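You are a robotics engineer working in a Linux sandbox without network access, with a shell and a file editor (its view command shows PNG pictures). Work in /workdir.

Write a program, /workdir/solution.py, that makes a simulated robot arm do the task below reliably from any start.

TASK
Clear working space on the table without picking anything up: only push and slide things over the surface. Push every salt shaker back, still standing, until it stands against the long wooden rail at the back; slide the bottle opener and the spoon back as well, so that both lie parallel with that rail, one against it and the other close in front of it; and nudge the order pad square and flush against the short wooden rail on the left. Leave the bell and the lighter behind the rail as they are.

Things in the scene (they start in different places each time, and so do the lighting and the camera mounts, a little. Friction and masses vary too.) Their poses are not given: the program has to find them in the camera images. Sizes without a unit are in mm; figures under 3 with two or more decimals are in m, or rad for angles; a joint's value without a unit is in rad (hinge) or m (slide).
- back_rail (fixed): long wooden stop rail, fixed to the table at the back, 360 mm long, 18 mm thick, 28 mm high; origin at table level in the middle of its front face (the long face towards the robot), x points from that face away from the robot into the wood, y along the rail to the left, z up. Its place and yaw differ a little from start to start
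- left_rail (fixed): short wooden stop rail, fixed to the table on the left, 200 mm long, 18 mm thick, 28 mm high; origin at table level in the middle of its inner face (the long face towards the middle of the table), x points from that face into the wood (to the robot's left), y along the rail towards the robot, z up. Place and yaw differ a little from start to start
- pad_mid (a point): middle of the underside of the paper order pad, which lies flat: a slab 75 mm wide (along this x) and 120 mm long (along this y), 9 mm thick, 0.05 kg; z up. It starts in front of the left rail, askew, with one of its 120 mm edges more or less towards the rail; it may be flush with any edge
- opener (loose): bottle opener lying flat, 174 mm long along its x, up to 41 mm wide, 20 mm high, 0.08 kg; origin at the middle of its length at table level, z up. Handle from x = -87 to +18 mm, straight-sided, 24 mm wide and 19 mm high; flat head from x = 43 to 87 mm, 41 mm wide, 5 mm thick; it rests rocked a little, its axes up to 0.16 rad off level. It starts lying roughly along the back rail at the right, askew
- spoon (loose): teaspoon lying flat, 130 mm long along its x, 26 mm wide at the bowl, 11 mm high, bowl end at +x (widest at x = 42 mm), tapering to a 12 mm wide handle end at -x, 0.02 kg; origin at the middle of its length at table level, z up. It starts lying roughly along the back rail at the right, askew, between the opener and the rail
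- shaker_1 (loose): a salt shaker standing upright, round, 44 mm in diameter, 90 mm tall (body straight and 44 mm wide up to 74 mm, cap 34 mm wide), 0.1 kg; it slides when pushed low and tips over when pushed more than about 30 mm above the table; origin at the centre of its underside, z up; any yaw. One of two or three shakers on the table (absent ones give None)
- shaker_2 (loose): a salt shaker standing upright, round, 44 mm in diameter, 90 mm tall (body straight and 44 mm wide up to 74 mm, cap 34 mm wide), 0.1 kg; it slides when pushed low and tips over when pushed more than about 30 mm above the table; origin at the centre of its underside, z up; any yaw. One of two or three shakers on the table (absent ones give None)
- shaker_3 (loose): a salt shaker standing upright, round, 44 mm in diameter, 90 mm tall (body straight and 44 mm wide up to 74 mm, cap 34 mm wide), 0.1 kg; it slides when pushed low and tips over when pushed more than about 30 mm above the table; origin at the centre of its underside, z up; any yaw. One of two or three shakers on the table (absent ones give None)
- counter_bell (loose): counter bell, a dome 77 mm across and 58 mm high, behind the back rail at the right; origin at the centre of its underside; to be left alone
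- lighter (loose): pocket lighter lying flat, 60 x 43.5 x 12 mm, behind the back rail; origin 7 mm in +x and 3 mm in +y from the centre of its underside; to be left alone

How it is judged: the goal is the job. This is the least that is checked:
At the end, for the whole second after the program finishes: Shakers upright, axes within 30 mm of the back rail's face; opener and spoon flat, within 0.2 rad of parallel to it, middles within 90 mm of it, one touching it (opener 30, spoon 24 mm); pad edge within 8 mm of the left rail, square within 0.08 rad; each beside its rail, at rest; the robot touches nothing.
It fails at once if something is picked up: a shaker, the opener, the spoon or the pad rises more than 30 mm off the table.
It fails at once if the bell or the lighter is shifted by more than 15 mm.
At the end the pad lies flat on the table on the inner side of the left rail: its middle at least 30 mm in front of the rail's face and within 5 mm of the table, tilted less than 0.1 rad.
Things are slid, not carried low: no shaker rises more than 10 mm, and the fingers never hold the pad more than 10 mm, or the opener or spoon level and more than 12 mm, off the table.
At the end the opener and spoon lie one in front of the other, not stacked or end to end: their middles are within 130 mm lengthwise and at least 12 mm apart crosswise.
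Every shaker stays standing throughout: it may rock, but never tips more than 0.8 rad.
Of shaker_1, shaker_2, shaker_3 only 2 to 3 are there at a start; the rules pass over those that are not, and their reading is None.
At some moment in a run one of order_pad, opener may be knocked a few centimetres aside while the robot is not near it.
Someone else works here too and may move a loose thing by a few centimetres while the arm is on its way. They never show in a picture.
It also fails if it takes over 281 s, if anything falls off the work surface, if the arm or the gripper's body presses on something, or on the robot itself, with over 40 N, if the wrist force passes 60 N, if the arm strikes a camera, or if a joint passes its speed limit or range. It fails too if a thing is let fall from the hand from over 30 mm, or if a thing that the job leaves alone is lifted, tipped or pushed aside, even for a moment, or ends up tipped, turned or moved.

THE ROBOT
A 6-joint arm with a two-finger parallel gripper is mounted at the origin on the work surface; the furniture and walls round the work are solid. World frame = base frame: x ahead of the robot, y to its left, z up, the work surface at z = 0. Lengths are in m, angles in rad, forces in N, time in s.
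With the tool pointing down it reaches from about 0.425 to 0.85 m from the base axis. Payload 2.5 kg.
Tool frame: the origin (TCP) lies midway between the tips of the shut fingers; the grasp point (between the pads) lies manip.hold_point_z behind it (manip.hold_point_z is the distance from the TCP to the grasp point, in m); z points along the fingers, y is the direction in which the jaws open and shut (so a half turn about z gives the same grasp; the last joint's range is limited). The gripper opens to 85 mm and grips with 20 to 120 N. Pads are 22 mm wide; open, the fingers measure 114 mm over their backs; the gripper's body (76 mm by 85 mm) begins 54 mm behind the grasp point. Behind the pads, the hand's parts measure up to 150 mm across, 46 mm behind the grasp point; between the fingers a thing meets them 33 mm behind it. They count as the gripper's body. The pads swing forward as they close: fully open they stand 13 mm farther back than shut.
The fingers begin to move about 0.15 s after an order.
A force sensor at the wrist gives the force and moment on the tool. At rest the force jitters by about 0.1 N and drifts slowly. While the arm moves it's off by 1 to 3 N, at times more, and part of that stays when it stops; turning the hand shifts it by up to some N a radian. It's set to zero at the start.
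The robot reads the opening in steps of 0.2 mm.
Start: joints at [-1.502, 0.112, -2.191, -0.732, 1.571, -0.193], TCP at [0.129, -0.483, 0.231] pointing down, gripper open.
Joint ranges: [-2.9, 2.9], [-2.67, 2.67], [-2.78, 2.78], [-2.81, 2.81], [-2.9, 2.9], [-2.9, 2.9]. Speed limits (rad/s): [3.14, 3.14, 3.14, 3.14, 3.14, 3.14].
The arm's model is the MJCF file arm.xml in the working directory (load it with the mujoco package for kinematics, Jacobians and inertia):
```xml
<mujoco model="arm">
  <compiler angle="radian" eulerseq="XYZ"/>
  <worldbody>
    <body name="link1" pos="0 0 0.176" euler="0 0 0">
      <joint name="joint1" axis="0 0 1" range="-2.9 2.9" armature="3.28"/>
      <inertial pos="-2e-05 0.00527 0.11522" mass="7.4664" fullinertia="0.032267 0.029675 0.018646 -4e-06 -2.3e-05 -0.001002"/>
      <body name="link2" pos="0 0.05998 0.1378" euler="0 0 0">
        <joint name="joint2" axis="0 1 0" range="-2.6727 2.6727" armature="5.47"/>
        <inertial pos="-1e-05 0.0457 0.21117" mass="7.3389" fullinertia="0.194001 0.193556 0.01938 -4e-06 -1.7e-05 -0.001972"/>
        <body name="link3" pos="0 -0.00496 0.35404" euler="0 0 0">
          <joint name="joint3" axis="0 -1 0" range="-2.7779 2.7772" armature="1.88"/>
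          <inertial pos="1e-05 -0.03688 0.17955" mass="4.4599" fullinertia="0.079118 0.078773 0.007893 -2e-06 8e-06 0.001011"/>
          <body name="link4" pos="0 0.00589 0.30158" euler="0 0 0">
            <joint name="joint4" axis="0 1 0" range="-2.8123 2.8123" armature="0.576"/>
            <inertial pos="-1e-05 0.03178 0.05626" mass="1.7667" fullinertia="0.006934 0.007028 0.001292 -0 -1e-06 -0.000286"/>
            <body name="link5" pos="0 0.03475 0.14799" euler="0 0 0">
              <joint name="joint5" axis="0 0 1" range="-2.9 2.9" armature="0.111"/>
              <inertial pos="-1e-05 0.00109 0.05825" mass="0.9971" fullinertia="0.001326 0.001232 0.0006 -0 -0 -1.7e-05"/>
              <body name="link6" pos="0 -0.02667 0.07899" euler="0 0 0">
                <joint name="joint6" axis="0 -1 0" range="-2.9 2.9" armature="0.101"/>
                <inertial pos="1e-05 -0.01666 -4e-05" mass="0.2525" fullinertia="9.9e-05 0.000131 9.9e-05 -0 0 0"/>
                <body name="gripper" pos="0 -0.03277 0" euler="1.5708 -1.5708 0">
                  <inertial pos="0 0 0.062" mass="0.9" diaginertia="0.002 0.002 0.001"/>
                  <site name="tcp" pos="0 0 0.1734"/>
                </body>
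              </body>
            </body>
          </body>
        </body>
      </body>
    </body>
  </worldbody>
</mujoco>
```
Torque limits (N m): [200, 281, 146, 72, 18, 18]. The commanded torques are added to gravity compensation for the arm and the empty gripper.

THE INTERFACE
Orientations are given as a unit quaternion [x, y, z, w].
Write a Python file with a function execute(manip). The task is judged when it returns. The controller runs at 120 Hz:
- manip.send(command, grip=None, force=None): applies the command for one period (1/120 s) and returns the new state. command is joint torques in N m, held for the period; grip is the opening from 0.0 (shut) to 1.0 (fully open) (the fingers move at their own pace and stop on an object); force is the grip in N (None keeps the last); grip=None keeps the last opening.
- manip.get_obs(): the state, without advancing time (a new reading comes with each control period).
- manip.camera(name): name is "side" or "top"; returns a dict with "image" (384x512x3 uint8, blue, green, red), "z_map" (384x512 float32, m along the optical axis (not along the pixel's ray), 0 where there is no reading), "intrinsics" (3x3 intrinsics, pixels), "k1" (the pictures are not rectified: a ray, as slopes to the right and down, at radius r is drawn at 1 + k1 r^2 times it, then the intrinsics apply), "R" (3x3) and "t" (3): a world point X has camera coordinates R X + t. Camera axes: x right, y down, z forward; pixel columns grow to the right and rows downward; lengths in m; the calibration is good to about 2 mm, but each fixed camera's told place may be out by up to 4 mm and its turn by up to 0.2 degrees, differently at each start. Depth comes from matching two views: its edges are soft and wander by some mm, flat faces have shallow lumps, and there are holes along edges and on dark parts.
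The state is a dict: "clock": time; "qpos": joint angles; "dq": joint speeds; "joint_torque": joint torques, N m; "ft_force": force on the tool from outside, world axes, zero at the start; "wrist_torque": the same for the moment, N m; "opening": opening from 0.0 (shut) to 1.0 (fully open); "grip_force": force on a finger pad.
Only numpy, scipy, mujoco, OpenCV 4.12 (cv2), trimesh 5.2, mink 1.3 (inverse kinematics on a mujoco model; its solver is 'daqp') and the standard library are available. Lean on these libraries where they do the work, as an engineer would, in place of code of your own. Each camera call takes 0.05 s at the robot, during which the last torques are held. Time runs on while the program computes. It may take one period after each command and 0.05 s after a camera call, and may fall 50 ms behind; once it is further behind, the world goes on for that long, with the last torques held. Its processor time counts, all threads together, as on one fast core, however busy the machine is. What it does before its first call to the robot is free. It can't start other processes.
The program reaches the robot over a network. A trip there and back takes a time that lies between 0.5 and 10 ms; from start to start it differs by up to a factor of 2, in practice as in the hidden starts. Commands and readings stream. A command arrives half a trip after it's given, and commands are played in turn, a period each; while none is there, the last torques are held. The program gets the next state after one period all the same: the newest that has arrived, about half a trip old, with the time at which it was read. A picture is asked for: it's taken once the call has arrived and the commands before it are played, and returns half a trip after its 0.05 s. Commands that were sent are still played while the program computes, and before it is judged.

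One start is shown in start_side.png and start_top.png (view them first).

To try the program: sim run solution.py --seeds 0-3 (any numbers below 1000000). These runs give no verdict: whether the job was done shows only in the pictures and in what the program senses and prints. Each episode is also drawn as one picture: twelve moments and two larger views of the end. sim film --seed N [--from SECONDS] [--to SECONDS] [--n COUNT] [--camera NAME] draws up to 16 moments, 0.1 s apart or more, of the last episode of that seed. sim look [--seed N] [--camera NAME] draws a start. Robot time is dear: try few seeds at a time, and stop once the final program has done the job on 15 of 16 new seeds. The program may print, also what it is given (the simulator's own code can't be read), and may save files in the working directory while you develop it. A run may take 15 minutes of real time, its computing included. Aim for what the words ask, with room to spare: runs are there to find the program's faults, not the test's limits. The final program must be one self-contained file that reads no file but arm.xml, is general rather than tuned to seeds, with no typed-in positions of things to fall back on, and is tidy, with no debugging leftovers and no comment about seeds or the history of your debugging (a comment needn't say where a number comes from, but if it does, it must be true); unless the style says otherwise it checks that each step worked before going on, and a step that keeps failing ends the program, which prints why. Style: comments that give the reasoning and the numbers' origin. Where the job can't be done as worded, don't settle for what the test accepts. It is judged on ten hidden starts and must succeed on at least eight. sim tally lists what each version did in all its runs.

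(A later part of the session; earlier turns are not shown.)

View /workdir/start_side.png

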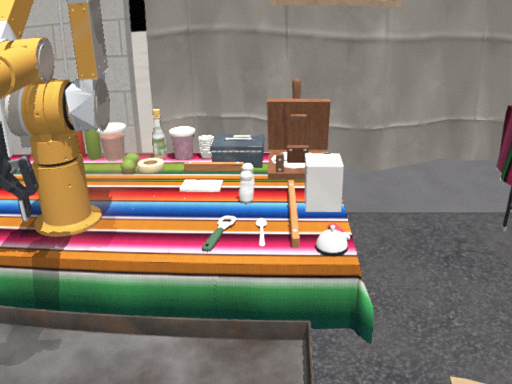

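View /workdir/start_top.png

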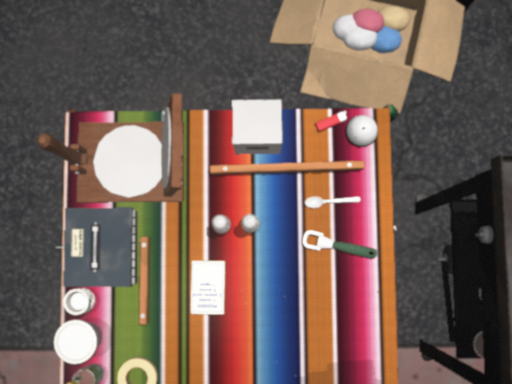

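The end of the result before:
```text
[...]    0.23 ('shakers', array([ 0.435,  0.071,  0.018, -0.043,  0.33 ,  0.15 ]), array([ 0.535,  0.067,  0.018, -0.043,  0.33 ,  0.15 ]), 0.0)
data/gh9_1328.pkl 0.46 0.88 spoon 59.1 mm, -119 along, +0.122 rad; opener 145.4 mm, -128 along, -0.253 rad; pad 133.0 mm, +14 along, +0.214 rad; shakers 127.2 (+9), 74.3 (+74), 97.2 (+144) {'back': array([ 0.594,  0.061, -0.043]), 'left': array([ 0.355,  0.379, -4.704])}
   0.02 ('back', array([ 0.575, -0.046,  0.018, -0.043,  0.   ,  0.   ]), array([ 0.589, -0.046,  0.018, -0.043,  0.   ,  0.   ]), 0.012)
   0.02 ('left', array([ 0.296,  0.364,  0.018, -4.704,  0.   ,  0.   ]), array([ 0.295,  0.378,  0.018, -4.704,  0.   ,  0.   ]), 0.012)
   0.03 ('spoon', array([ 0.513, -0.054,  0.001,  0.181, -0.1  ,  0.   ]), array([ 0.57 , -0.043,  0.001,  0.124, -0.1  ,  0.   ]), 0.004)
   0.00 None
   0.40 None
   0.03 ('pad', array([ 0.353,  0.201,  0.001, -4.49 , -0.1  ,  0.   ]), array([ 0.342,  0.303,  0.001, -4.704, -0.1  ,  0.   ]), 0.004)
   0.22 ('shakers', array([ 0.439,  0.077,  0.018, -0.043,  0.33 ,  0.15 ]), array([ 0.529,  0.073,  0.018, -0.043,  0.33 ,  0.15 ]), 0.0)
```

View /workdir/p0.png

View /workdir/p6.png

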